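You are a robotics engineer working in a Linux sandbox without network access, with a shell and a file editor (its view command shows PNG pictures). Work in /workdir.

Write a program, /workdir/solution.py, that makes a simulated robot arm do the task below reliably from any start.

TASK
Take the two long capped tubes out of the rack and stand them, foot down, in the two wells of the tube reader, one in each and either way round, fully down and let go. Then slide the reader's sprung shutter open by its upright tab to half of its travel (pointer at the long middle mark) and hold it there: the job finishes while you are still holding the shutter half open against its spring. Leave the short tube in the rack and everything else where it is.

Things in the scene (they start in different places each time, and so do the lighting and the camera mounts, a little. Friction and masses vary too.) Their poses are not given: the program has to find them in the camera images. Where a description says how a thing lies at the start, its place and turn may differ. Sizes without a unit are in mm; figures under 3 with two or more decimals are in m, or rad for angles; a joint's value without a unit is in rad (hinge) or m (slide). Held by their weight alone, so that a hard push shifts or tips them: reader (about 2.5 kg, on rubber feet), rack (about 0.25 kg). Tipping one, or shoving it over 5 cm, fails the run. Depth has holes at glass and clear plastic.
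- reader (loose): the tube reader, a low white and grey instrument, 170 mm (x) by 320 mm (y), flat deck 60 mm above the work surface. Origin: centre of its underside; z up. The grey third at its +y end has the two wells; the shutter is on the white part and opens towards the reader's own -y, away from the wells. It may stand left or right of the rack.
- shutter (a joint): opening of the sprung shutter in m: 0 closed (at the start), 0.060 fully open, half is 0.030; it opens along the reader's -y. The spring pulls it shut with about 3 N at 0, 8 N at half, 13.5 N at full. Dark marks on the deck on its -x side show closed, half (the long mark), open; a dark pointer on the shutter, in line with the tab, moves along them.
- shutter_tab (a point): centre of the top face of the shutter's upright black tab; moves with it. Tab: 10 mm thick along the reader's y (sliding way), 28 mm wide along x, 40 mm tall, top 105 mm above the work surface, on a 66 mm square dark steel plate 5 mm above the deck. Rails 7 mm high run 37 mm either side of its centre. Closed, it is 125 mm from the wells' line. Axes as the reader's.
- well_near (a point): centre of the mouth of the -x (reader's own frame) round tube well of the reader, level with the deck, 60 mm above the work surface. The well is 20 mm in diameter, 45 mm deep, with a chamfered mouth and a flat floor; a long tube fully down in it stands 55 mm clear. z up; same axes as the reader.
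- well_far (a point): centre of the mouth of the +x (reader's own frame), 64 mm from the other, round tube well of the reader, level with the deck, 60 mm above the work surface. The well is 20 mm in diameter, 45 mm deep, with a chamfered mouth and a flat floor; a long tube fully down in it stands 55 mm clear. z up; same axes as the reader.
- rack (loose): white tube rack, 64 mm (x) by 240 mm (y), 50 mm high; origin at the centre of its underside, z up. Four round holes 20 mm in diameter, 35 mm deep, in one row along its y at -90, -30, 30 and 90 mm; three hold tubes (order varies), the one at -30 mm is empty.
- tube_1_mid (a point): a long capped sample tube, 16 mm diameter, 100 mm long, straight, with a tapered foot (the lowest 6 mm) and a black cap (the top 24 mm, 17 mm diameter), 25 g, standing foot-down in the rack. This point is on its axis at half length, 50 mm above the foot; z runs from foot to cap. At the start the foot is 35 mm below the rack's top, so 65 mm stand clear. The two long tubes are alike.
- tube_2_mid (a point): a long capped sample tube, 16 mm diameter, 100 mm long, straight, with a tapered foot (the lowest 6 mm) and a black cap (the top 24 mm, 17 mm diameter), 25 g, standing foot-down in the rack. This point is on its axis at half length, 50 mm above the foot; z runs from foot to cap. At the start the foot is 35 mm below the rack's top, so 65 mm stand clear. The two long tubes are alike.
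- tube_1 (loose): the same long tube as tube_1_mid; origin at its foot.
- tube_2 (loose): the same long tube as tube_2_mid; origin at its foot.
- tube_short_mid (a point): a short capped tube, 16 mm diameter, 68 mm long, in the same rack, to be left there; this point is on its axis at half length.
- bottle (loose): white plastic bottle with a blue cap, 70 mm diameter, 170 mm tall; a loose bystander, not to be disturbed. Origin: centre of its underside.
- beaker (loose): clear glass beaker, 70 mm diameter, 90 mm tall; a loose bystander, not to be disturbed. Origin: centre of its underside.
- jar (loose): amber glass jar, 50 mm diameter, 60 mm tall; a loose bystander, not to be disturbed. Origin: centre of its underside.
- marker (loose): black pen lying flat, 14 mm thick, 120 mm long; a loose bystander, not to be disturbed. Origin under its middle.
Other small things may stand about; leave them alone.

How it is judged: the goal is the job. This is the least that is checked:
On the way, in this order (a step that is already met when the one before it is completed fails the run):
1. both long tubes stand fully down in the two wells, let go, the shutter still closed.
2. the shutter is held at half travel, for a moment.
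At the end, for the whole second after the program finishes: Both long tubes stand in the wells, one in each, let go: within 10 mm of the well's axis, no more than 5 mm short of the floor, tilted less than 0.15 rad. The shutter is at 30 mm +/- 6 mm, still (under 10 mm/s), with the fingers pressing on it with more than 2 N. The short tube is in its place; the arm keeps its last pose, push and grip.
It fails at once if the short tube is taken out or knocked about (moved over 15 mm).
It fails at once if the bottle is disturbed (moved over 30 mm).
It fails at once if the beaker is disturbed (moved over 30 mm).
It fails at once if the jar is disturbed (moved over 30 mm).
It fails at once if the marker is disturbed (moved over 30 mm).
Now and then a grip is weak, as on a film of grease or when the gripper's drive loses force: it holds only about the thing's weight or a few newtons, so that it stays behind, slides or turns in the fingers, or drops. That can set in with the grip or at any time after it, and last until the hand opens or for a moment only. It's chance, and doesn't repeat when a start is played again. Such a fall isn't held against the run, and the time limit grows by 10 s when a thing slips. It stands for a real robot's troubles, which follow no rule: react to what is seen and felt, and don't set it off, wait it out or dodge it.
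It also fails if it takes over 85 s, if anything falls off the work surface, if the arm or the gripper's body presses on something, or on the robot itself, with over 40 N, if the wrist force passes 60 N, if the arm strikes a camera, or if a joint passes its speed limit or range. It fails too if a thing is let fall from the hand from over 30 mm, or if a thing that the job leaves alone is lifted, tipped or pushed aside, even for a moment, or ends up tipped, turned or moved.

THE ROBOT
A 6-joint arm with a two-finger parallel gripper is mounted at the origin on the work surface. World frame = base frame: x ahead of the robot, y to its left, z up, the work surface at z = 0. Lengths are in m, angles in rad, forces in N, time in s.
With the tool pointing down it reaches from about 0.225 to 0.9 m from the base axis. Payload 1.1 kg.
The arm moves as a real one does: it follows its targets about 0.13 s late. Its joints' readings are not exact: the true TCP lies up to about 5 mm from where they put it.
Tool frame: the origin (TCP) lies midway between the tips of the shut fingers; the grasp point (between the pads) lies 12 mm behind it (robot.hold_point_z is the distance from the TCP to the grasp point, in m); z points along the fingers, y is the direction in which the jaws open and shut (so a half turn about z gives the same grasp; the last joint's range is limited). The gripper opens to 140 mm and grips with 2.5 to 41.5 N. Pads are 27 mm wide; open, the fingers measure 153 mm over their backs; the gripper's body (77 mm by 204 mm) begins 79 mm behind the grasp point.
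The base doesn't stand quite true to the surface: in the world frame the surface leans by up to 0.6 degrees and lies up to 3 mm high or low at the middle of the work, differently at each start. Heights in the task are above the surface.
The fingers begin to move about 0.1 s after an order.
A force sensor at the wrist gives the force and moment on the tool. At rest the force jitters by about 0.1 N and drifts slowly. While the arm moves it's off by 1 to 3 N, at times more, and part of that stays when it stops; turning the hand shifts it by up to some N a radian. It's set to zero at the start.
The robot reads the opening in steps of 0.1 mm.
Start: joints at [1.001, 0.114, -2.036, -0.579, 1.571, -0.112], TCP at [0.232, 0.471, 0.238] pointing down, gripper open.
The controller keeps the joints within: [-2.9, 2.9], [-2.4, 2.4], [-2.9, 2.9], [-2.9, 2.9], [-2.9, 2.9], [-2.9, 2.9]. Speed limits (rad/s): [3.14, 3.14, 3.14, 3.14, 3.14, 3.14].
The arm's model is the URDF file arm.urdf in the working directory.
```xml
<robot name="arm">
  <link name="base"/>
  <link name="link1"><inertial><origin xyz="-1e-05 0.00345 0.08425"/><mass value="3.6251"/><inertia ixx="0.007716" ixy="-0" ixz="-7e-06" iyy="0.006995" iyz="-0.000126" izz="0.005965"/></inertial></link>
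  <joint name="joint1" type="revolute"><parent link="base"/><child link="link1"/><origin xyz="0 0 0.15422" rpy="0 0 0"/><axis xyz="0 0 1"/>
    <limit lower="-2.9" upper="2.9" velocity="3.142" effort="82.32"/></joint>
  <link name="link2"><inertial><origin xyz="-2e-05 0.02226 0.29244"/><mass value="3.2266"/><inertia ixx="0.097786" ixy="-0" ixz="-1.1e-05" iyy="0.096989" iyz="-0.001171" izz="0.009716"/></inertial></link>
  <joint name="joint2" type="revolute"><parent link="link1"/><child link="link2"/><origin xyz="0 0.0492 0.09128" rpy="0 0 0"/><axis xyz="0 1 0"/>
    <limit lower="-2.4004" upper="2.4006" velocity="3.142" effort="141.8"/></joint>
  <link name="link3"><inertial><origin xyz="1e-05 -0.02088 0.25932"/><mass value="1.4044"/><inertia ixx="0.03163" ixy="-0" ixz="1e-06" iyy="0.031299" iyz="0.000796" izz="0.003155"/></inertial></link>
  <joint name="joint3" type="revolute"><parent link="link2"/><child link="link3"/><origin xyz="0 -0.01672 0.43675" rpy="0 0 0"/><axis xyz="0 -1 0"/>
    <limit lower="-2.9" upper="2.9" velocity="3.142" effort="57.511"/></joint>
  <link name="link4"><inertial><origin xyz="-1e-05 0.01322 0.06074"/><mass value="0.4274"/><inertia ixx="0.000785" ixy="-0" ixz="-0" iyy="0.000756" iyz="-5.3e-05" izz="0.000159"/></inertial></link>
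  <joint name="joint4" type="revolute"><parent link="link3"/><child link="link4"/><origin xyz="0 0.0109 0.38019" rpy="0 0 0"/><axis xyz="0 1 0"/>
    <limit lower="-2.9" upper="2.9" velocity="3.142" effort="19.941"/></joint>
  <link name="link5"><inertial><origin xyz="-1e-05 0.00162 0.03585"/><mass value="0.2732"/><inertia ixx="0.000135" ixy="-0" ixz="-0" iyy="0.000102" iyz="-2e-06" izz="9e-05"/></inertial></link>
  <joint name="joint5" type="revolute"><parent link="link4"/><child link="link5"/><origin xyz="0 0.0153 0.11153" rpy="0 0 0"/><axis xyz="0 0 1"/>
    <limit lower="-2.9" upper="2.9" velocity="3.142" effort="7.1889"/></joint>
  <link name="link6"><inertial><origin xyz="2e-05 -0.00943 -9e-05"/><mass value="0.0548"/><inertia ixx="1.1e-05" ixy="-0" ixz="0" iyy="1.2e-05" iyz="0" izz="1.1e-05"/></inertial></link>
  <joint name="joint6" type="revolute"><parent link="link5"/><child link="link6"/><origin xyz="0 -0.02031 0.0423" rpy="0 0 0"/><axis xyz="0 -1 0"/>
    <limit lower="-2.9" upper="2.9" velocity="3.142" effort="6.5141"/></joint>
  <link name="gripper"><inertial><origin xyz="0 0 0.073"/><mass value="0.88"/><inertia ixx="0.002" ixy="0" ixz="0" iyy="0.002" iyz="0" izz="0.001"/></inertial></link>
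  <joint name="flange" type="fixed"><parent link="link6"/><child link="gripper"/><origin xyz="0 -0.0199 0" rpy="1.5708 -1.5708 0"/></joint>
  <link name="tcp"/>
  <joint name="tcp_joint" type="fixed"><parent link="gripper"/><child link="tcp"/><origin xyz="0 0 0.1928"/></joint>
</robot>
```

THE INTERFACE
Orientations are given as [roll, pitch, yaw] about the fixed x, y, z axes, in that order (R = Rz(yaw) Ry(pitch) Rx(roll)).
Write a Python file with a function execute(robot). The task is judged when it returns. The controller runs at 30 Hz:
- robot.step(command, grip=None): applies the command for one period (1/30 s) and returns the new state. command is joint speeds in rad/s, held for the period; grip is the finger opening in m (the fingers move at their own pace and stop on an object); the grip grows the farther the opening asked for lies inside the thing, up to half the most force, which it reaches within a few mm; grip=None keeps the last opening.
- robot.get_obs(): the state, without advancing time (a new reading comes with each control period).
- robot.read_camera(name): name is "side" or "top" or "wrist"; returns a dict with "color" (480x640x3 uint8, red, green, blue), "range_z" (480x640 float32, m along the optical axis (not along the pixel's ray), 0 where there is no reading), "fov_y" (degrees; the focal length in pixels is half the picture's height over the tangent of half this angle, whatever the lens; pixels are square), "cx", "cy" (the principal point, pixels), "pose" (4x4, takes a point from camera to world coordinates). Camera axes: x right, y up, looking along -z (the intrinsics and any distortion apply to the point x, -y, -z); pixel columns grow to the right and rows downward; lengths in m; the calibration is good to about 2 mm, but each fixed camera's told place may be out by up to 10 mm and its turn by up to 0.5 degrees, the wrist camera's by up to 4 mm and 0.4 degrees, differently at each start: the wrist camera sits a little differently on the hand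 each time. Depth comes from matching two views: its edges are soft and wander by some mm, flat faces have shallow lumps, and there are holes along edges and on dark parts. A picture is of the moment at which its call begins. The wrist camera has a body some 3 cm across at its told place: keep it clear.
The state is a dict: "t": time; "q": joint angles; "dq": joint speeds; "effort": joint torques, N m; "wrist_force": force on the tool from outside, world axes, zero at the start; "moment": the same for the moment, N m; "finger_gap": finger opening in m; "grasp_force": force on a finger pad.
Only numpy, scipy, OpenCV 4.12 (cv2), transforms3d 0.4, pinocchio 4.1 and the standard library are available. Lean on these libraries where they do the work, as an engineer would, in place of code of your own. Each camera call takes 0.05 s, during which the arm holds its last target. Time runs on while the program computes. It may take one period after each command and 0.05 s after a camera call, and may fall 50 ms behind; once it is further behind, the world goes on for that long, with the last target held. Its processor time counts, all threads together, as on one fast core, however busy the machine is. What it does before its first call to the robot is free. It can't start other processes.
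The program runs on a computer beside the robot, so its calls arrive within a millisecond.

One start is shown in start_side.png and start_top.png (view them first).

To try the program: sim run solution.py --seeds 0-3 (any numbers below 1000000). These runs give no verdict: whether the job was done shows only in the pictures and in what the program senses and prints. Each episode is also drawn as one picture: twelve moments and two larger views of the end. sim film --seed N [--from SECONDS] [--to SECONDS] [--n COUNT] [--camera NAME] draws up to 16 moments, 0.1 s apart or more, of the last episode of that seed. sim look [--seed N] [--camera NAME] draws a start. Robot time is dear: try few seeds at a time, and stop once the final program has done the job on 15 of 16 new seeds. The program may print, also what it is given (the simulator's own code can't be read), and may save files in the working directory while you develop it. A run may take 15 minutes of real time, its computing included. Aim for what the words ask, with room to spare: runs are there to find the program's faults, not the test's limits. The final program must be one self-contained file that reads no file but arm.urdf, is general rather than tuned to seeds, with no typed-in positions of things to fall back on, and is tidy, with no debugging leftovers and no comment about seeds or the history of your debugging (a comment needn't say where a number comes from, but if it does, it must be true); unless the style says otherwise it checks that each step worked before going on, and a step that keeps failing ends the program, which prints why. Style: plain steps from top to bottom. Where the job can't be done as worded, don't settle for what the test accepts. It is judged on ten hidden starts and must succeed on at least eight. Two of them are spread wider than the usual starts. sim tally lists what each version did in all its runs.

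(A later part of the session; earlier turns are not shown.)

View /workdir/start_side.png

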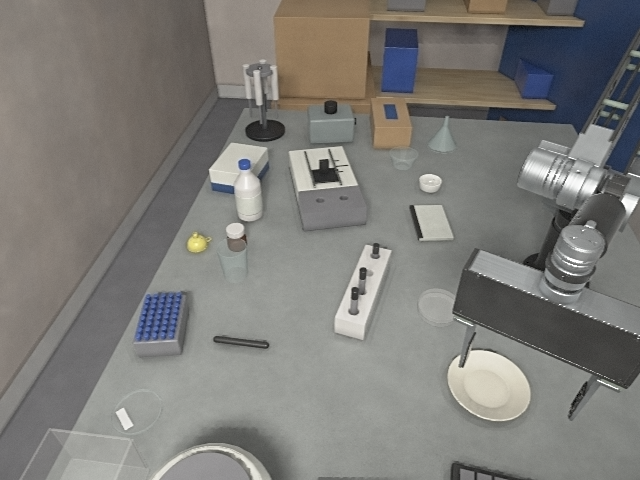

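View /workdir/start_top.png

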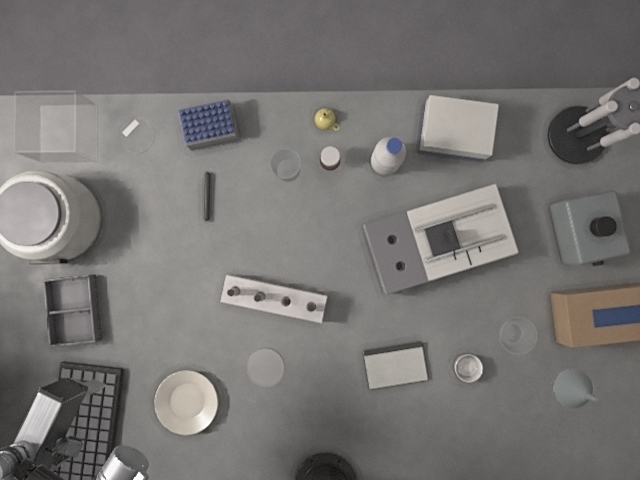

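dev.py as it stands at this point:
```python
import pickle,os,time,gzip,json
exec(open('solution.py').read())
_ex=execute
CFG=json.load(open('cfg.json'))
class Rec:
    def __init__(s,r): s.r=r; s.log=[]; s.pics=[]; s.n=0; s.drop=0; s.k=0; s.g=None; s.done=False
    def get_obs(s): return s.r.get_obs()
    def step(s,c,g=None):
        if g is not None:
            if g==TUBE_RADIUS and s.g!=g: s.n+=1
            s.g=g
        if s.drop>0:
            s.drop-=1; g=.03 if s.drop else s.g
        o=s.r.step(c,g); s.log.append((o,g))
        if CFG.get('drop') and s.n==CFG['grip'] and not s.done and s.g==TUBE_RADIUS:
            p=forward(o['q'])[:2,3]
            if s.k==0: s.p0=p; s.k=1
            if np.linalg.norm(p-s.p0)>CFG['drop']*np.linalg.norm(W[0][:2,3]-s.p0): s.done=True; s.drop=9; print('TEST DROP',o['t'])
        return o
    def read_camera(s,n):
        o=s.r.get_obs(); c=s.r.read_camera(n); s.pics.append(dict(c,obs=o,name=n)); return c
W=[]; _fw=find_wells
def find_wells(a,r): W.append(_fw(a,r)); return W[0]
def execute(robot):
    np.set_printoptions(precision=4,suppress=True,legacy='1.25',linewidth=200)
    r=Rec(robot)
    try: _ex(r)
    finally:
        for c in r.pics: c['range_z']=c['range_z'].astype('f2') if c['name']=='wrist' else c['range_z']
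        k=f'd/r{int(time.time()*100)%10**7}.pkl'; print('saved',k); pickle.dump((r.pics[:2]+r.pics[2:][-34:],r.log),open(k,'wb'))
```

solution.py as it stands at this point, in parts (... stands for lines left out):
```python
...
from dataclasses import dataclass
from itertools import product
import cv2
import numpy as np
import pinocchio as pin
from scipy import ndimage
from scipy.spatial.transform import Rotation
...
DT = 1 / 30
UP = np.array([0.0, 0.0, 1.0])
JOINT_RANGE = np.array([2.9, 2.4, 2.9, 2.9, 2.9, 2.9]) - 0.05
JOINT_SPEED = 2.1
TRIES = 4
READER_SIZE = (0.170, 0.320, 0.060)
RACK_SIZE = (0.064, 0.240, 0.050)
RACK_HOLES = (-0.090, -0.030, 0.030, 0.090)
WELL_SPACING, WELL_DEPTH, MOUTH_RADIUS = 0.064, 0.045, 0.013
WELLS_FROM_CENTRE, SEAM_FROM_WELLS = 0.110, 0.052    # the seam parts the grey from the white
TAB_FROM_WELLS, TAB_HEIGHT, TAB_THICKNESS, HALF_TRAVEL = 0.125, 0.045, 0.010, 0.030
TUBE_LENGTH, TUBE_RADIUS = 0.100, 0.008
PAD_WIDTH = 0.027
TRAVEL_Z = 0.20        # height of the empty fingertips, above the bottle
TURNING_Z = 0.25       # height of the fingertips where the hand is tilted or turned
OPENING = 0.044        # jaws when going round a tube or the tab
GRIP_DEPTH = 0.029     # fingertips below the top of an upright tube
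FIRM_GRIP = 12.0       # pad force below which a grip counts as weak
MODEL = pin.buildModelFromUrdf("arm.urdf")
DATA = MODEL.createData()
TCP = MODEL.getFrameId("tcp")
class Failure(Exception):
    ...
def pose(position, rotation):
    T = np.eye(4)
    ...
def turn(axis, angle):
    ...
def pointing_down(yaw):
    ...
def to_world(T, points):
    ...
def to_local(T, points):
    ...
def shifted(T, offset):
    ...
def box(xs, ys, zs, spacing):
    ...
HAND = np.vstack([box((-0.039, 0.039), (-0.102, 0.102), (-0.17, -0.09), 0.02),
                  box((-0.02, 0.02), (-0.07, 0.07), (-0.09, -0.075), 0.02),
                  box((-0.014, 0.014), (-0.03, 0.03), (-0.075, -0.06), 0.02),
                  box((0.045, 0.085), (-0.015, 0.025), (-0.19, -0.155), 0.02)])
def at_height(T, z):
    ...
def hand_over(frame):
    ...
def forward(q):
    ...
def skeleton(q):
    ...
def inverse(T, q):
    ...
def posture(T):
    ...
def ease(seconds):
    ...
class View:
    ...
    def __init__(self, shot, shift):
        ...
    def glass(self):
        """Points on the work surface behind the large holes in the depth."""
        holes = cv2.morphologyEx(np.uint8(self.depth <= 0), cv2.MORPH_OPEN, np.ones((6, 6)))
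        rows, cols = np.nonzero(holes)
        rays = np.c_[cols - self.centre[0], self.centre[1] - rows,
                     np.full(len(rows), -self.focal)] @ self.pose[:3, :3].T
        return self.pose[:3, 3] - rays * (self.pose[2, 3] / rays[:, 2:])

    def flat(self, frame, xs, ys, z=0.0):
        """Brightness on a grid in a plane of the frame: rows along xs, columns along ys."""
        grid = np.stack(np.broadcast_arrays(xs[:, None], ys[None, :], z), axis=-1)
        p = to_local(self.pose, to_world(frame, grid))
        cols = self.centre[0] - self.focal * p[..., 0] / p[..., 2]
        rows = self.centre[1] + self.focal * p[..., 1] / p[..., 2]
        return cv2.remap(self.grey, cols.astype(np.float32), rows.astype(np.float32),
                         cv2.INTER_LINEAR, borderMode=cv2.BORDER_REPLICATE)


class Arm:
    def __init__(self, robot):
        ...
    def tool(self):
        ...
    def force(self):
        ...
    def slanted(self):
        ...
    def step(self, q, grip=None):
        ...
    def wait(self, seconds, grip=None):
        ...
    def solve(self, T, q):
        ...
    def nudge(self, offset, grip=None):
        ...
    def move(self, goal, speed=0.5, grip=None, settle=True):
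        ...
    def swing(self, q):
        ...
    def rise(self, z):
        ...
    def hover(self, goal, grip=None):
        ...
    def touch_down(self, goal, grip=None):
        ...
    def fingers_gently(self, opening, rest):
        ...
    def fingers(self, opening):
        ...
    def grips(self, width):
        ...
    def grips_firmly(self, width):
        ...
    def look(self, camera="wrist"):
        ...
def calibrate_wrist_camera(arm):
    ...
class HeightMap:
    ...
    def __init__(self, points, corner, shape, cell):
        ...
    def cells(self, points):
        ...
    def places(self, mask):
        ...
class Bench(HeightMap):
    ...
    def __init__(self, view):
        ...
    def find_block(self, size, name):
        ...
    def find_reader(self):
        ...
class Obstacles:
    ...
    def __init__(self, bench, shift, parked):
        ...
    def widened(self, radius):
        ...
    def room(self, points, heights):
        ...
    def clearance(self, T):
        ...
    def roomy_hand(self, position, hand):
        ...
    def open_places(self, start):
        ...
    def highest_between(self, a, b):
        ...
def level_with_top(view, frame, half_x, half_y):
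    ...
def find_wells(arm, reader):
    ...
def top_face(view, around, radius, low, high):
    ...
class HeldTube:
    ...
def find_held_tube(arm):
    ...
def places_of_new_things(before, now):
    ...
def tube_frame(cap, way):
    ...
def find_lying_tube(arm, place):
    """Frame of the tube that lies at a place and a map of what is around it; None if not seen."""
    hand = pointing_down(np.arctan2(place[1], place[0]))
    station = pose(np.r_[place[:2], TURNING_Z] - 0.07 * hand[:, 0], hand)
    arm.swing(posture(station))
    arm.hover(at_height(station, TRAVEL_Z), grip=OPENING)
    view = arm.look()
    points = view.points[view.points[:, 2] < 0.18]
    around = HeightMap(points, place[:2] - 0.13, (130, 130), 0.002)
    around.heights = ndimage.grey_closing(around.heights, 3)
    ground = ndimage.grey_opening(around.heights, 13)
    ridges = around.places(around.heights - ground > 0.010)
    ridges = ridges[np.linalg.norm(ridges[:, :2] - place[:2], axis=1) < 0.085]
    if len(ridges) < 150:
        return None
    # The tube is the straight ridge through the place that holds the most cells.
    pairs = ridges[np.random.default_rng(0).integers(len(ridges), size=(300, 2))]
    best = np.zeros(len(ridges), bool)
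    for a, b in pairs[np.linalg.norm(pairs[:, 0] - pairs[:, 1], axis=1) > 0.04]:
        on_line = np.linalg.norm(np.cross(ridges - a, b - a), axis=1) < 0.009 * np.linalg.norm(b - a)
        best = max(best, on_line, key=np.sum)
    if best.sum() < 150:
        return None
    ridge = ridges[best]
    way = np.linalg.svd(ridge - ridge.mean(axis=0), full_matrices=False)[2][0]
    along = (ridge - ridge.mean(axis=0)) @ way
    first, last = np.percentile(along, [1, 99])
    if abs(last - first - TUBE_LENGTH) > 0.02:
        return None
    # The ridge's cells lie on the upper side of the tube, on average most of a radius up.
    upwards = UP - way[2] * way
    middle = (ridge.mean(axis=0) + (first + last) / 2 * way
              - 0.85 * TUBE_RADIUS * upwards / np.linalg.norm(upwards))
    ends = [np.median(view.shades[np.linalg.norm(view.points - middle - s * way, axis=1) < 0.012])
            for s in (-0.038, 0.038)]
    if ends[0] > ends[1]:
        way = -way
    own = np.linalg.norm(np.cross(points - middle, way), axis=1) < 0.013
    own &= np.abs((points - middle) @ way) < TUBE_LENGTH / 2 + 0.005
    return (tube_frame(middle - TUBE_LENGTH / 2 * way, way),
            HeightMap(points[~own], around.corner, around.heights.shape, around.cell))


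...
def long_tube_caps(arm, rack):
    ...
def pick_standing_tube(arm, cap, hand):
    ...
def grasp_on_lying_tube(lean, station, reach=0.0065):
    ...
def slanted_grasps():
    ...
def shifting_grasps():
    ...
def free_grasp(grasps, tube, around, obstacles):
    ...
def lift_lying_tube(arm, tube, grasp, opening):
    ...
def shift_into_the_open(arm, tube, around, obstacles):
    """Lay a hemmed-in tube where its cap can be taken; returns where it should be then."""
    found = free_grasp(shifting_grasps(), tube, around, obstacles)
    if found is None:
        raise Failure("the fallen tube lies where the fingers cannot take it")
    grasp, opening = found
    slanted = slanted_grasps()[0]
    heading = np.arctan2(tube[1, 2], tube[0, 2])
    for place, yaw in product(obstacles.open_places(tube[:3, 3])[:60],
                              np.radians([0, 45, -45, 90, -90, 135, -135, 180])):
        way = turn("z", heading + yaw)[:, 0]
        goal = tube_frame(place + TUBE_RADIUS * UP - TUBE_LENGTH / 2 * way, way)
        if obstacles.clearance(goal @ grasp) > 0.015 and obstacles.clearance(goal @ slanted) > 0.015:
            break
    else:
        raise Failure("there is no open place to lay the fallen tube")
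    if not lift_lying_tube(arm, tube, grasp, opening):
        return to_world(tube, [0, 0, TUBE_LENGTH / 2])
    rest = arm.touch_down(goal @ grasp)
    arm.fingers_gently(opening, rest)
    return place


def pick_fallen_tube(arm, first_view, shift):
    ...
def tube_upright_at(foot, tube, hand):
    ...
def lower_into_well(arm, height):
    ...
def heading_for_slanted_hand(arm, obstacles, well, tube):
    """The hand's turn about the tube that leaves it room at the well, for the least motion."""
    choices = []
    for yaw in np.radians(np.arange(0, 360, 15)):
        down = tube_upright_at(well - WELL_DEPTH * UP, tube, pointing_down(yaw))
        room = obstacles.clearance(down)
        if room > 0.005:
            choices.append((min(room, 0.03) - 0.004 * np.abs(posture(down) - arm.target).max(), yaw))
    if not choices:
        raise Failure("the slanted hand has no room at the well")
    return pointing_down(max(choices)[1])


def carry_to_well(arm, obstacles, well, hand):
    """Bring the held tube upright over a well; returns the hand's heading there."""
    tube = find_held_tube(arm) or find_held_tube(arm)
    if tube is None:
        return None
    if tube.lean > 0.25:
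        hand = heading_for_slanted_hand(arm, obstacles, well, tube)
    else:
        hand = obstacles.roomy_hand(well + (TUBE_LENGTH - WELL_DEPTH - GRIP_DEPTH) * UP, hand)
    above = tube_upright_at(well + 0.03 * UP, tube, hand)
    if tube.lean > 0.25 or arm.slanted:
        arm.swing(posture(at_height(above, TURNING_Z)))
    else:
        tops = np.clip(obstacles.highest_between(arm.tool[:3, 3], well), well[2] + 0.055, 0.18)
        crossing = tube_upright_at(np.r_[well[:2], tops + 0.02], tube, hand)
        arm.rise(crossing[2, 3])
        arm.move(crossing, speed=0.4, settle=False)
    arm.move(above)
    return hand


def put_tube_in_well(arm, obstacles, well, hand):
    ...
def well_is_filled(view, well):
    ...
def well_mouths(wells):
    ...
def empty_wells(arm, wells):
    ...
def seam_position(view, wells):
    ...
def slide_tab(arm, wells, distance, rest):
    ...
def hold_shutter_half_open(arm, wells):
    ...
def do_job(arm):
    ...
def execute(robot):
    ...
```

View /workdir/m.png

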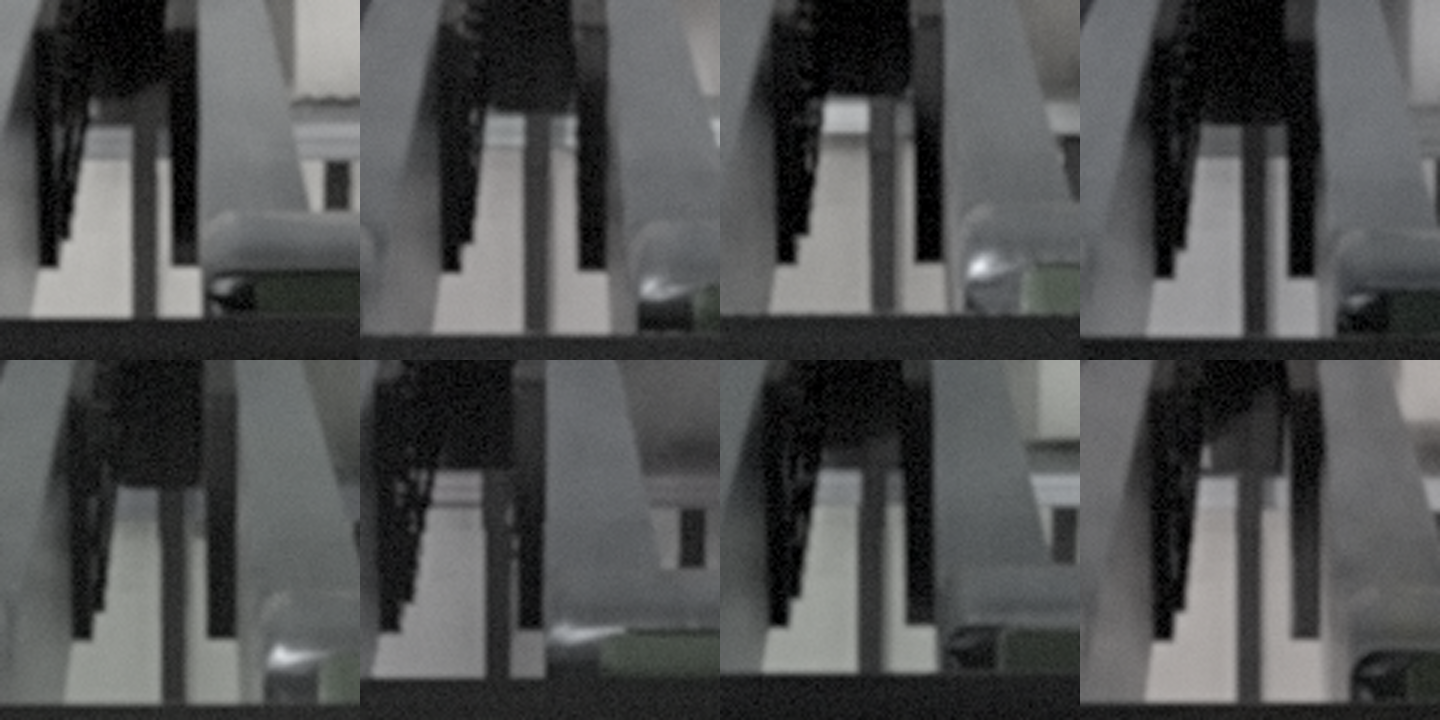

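```bash
cd /workdir; cat e0.py > edit6.py; cat >> edit6.py <<'E'
rep('def flat(self, frame, xs, ys, z=0.0):','def flat(self, frame, xs, ys):')
rep("Brightness on a grid in a plane of the frame:","Brightness on a grid in the frame's xy plane:")
rep('ys[None, :], z), axis=-1)','ys[None, :], 0.0), axis=-1)')
rep('''        on_line = np.linalg.norm(np.cross(ridges - a, b - a), axis=1) < 0.009 * np.linalg.norm(b - a)
        best = max(best, on_line, key=np.sum)
''','''        off_line = np.linalg.norm(np.cross(ridges - a, b - a), axis=1) / np.linalg.norm(b - a)
        best = max(best, off_line < 0.009, key=np.sum)
''')
rep('if obstacles.clearance(goal @ grasp) > 0.015 and obstacles.clearance(goal @ slanted) > 0.015:','if all(obstacles.clearance(goal @ held) > 0.015 for held in (grasp, slanted)):')
rep('''            choices.append((min(room, 0.03) - 0.004 * np.abs(posture(down) - arm.target).max(), yaw))
''','''            motion = np.abs(posture(down) - arm.target).max()
            choices.append((min(room, 0.03) - 0.004 * motion, yaw))
''')
rep('''"""Bring the held tube upright over a well; returns the hand's heading there."""''','''"""Bring the held tube upright over a well; returns the hand's heading, or None if unseen."""''')
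open('solution.py','w').write(s)
E
python edit6.py; sed -n 368,560p solution.py; rm d/r*; echo '{"drop":0.5,"grip":2}' > cfg.json; sim run dev.py --seeds 7; sim run solution.py --seeds 100-107
```

```text
        return pose([*xy, size[2]], turn("z", yaw))

    def find_reader(self):
        """The reader's frame at deck height, with +y towards its grey end."""
        reader = self.find_block(READER_SIZE, "reader")
        p = to_local(reader, self.points)
        plus, minus = (np.median(self.shades[(np.abs(p[:, 0]) < 0.07)
                                             & (np.abs(p[:, 1] - y) < 0.03)])
                       for y in (0.11, -0.11))
        return reader if plus < minus else reader @ pose([0, 0, 0], turn("z", np.pi))


class Obstacles:
    """The bench without the parked arm, shifted to agree with the wrist camera."""

    def __init__(self, bench, shift, parked):
        self.bench, self.shift = bench, shift
        is_arm = np.zeros(bench.heights.shape, bool)
        is_arm[bench.cells(skeleton(parked))] = True
        is_arm = ndimage.distance_transform_edt(~is_arm) * bench.cell < 0.14
        glass = ndimage.binary_dilation(bench.glass)    # taken to be as tall as the beaker
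        self.heights = np.maximum(np.where(is_arm, np.minimum(bench.heights, 0.04), bench.heights),
                                  0.09 * glass)
        self.for_hand, self.for_links = self.widened(0.010), self.widened(0.05)

    def widened(self, radius):
        return ndimage.maximum_filter(self.heights, 2 * round(radius / self.bench.cell) + 1)

    def room(self, points, heights):
        points = points - self.shift
        return (points[:, 2] - heights[self.bench.cells(points)]).min()

    def clearance(self, T):
        """Least height of the hand's body and the forearm over what stands below them.

        Negative if the arm cannot take the pose or come down on it from above.
        """
        room = self.room(to_world(T, HAND), self.for_hand)
        if room < 0:
            return room
        q = posture(T)
        if q is None or posture(at_height(T, TURNING_Z)) is None:
            return -1.0
        return min(room, self.room(skeleton(q), self.for_links) - 0.05)

    def roomy_hand(self, position, hand):
        """The downward hand, turned no more than it must be to have room at a position."""
        hands = [turn("z", yaw) @ hand for yaw in (0, 0.5, -0.5, 1.0, -1.0, 1.5, -1.5)]
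        return max(hands, key=lambda R: min(self.clearance(pose(position, R)), 0.008))

    def open_places(self, start):
        """Points of the bare work surface in easy reach, the nearest to the start first."""
        taken = ndimage.median_filter(self.heights, 3) > 0.009
        places = self.bench.places(ndimage.distance_transform_edt(~taken) * self.bench.cell > 0.07)
        places = places * [1, 1, 0] + self.shift
        places = places[np.abs(np.linalg.norm(places, axis=1) - 0.5) < 0.15][::10]
        return sorted(places, key=lambda place: np.linalg.norm(place - start))

    def highest_between(self, a, b):
        way = np.linspace(a, b, 100) - self.shift
        return self.widened(0.025)[self.bench.cells(way)].max() + self.shift[2]


def level_with_top(view, frame, half_x, half_y):
    """The frame moved up or down to the flat top seen around its origin."""
    p = to_local(frame, view.points)
    top = p[(np.abs(p) < [half_x, half_y, 0.015]).all(axis=1), 2]
    if len(top) < 500:
        raise Failure("the wrist camera does not see what the top camera found")
    return shifted(frame, np.median(top) * UP)


def find_wells(arm, reader):
    """Frame midway between the wells' mouths, with the reader's axes."""
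    frame = reader @ pose([0, WELLS_FROM_CENTRE, 0], np.eye(3))
    pixel = 0.0004
    axis = np.arange(-85, 86) * pixel
    radius = np.hypot(*np.mgrid[-40:41, -40:41]) * pixel
    inner = (radius < MOUTH_RADIUS) & (radius > MOUTH_RADIUS - 0.002)
    outer = (radius >= MOUTH_RADIUS) & (radius < MOUTH_RADIUS + 0.002)
    rim = (inner / inner.sum() - outer / outer.sum()).astype(np.float32)
    for _ in range(TRIES):
        hand = hand_over(frame)
        arm.hover(pose(frame[:3, 3] + 0.11 * UP - 0.02 * hand[:, 0], hand), grip=0.1)
        view = arm.look()
        frame = level_with_top(view, frame, 0.06, 0.03)
        mouths = []
        for x in (-WELL_SPACING / 2, WELL_SPACING / 2):
            # A mouth is dark on one side and bright on the other: any change from the deck counts.
            patch = cv2.GaussianBlur(view.flat(frame, x + axis, axis), (0, 0), 1.0)
            odd = np.minimum(np.abs(patch / np.median(patch) - 1), 0.12)
            odd = cv2.morphologyEx(odd, cv2.MORPH_CLOSE,
                                   cv2.getStructuringElement(cv2.MORPH_ELLIPSE, (13, 13)))
            dark = cv2.blur(patch, (31, 31))
            _, _, (col, row), _ = cv2.minMaxLoc(dark)
            near = np.hypot(axis[:, None] - axis[row], axis[None, :] - axis[col]) < 0.008
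            _, _, _, (col, row) = cv2.minMaxLoc(cv2.filter2D(odd, -1, rim), near.astype(np.uint8))
            mouths.append(to_world(frame, [x + axis[row], axis[col], 0]))
        line, middle = mouths[1] - mouths[0], np.mean(mouths, axis=0)
        centred = np.linalg.norm(middle - frame[:3, 3]) < 0.014
        if centred and abs(np.linalg.norm(line) - WELL_SPACING) < 0.003:
            return pose(middle, turn("z", np.arctan2(line[1], line[0])))
        frame = pose(middle, frame[:3, :3])
    raise Failure("the two wells were not found on the reader")


def top_face(view, around, radius, low, high):
    """Centre of the highest flat face near a point, between two heights above that point."""
    p = view.points - around
    p = p[(np.hypot(p[:, 0], p[:, 1]) < radius) & (p[:, 2] > low) & (p[:, 2] < high)]
    if len(p) < 100:
        return None
    z = np.median(p[p[:, 2] > np.percentile(p[:, 2], 95) - 0.004, 2])
    return around + p[np.abs(p[:, 2] - z) < 0.002].mean(axis=0)


@dataclass
class HeldTube:
    foot: np.ndarray    # in the tool frame
    lean: float         # about the jaws' axis; 0 when the foot points along the fingers


def find_held_tube(arm):
    """Fit the side and the top of the tube in the plane between the pads; None if it is gone."""
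    if not arm.grips(2 * TUBE_RADIUS):
        return None
    pivot = np.array([0.0, -0.012])
    p = to_local(arm.tool, arm.look().points)
    p = p[(np.abs(p) < [0.09, 0.004, 0.07]).all(axis=1)][:, [0, 2]] - pivot
    outline = np.unique(np.round(p / 0.001), axis=0) * 0.001
    best = (0,)
    for lean in np.radians(np.arange(-15, 80, 1.0)):
        counts, edges = np.histogram(outline @ [np.cos(lean), -np.sin(lean)], 40, (-0.02, 0.02))
        counts = np.convolve(counts, [1, 1, 1], "same")
        best = max(best, (counts.max(), lean, edges[counts.argmax()] + 0.0005))
    if best[0] < 50:
        return None
    _, lean, side = best
    axes = np.array([[np.cos(lean), -np.sin(lean)], [np.sin(lean), np.cos(lean)]])
    across, along = axes @ p.T
    on_tube = along[(across < side + 0.002) & (across > side - 0.012)]
    top = np.median(on_tube[on_tube < np.percentile(on_tube, 1) + 0.002])
    flank = (np.abs(across - side) < 0.003) & (along > top + 0.005) & (along < top + 0.06)
    if flank.sum() < 100:
        return None
    # Blur in the depth thins the tube, more so towards its foot.
    seen_radius = 0.0072 - 0.010 * (along[flank] - top)
    slope, offset = np.polyfit(along[flank], across[flank] - seen_radius, 1)
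    end = top + TUBE_LENGTH
    x, z = np.array([offset + slope * end, end]) @ axes + pivot
    return HeldTube(np.array([x, 0.0, z]), lean + np.arctan(slope))


def places_of_new_things(before, now):
    """Places that have become darker and higher between two top views, the largest first."""
    old, new = (np.log(cv2.GaussianBlur(view.grey, (0, 0), 1) + 10) for view in (before, now))
    patches, count = ndimage.label(ndimage.binary_closing(new - old < -0.12, np.ones((7, 7))))
    patches = patches[now.pixels]
    gain = (before.depth - now.depth)[now.pixels]
    raised = (gain > 0.005) & (gain < 0.08) & (now.points[:, 2] < 0.15) & (patches > 0)
    points, patches = now.points[raised], patches[raised]
    blobs = sorted((points[patches == i] for i in range(1, count + 1)), key=len, reverse=True)
    return [blob.mean(axis=0) for blob in blobs if len(blob) >= 25]


def tube_frame(cap, way):
    """Frame at the top of a lying tube's cap: z towards its foot, y level, x upwards."""
    level = np.cross(way, UP) / np.linalg.norm(np.cross(way, UP))
    return pose(cap, np.c_[np.cross(level, way), level, way])


def find_lying_tube(arm, place):
    """Frame of the tube that lies at a place and a map of what is around it; None if not seen."""
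    hand = pointing_down(np.arctan2(place[1], place[0]))
    station = pose(np.r_[place[:2], TURNING_Z] - 0.07 * hand[:, 0], hand)
    arm.swing(posture(station))
    arm.hover(at_height(station, TRAVEL_Z), grip=OPENING)
    view = arm.look()
    points = view.points[view.points[:, 2] < 0.18]
    around = HeightMap(points, place[:2] - 0.13, (130, 130), 0.002)
    around.heights = ndimage.grey_closing(around.heights, 3)
    ground = ndimage.grey_opening(around.heights, 13)
    ridges = around.places(around.heights - ground > 0.010)
    ridges = ridges[np.linalg.norm(ridges[:, :2] - place[:2], axis=1) < 0.085]
    if len(ridges) < 150:
        return None
    # The tube is the straight ridge through the place that holds the most cells.
    pairs = ridges[np.random.default_rng(0).integers(len(ridges), size=(300, 2))]
    best = np.zeros(len(ridges), bool)
    for a, b in pairs[np.linalg.norm(pairs[:, 0] - pairs[:, 1], axis=1) > 0.04]:
        off_line = np.linalg.norm(np.cross(ridges - a, b - a), axis=1) / np.linalg.norm(b - a)
        best = max(best, off_line < 0.009, key=np.sum)
    if best.sum() < 150:
seed 7: stopped at 85.00 s: out of time (85.0 s, 1.18 s of it while the program computed)
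  peaks (forces smoothed over 0.04 s; joint_speed as a share of its limit): {'wrist_N': 9.14, 'joint_speed': 0.67}
  printed:
    TEST DROP 27.2583
    The tube has slipped out of the fingers.
    A long tube is missing from the rack; looking for it.
    The grip on the fallen tube is not firm; letting go.
    A long tube is missing from the rack; looking for it.
    saved d/r2045823.pkl
seed 7 drawn, picture: /workdir/pics/film_29_7.png
1 run
seed 100: ran (44.63 s, 1.02 s of it while the program computed)
  peaks (forces smoothed over 0.04 s; joint_speed as a share of its limit): {'wrist_N': 9.84, 'joint_speed': 0.52}
  printed:
    Both long tubes stand in the wells.
    The shutter is held 29.9 mm open.
seed 101: ran (41.11 s, 0.91 s of it while the program computed)
  peaks (forces smoothed over 0.04 s; joint_speed as a share of its limit): {'wrist_N': 9.58, 'joint_speed': 0.44}
  printed:
    Both long tubes stand in the wells.
    The shutter is held 29.9 mm open.
seed 102: ran (43.09 s, 1.02 s of it while the program computed)
  peaks (forces smoothed over 0.04 s; joint_speed as a share of its limit): {'wrist_N': 9.29, 'joint_speed': 0.41}
  printed:
    Both long tubes stand in the wells.
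    The shutter is held 30.0 mm open.
seed 103: ran (44.23 s, 0.97 s of it while the program computed)
  peaks (forces smoothed over 0.04 s; joint_speed as a share of its limit): {'wrist_N': 9.51, 'joint_speed': 0.38}
  printed:
    Both long tubes stand in the wells.
    The shutter is held 29.9 mm open.
seed 104: ran (44.09 s, 0.68 s of it while the program computed)
  peaks (forces smoothed over 0.04 s; joint_speed as a share of its limit): {'wrist_N': 9.39, 'joint_speed': 0.35}
  printed:
    Both long tubes stand in the wells.
    The shutter is held 29.9 mm open.
seed 105: ran (43.61 s, 0.71 s of it while the program computed)
  peaks (forces smoothed over 0.04 s; joint_speed as a share of its limit): {'wrist_N': 9.36, 'joint_speed': 0.41}
  printed:
    Both long tubes stand in the wells.
    The shutter is held 29.1 mm open.
seed 106: ran (41.01 s, 0.64 s of it while the program computed)
  peaks (forces smoothed over 0.04 s; joint_speed as a share of its limit): {'wrist_N': 9.47, 'joint_speed': 0.39}
  printed:
    Both long tubes stand in the wells.
    The shutter is held 29.6 mm open.
seed 107: ran (44.73 s, 1.39 s of it while the program computed)
  peaks (forces smoothed over 0.04 s; joint_speed as a share of its limit): {'wrist_N': 9.92, 'joint_speed': 0.32}
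  printed:
    Both long tubes stand in the wells.
    The shutter is held 29.9 mm open.
seed 100 drawn, picture: /workdir/pics/film_37_100.png
seed 101 drawn, picture: /workdir/pics/film_37_101.png
seed 102 drawn, picture: /workdir/pics/film_37_102.png
seed 103 drawn, picture: /workdir/pics/film_37_103.png
seed 104 drawn, picture: /workdir/pics/film_37_104.png
seed 105 drawn, picture: /workdir/pics/film_37_105.png
seed 106 drawn, picture: /workdir/pics/film_37_106.png
seed 107 drawn, picture: /workdir/pics/film_37_107.png
8 run
```

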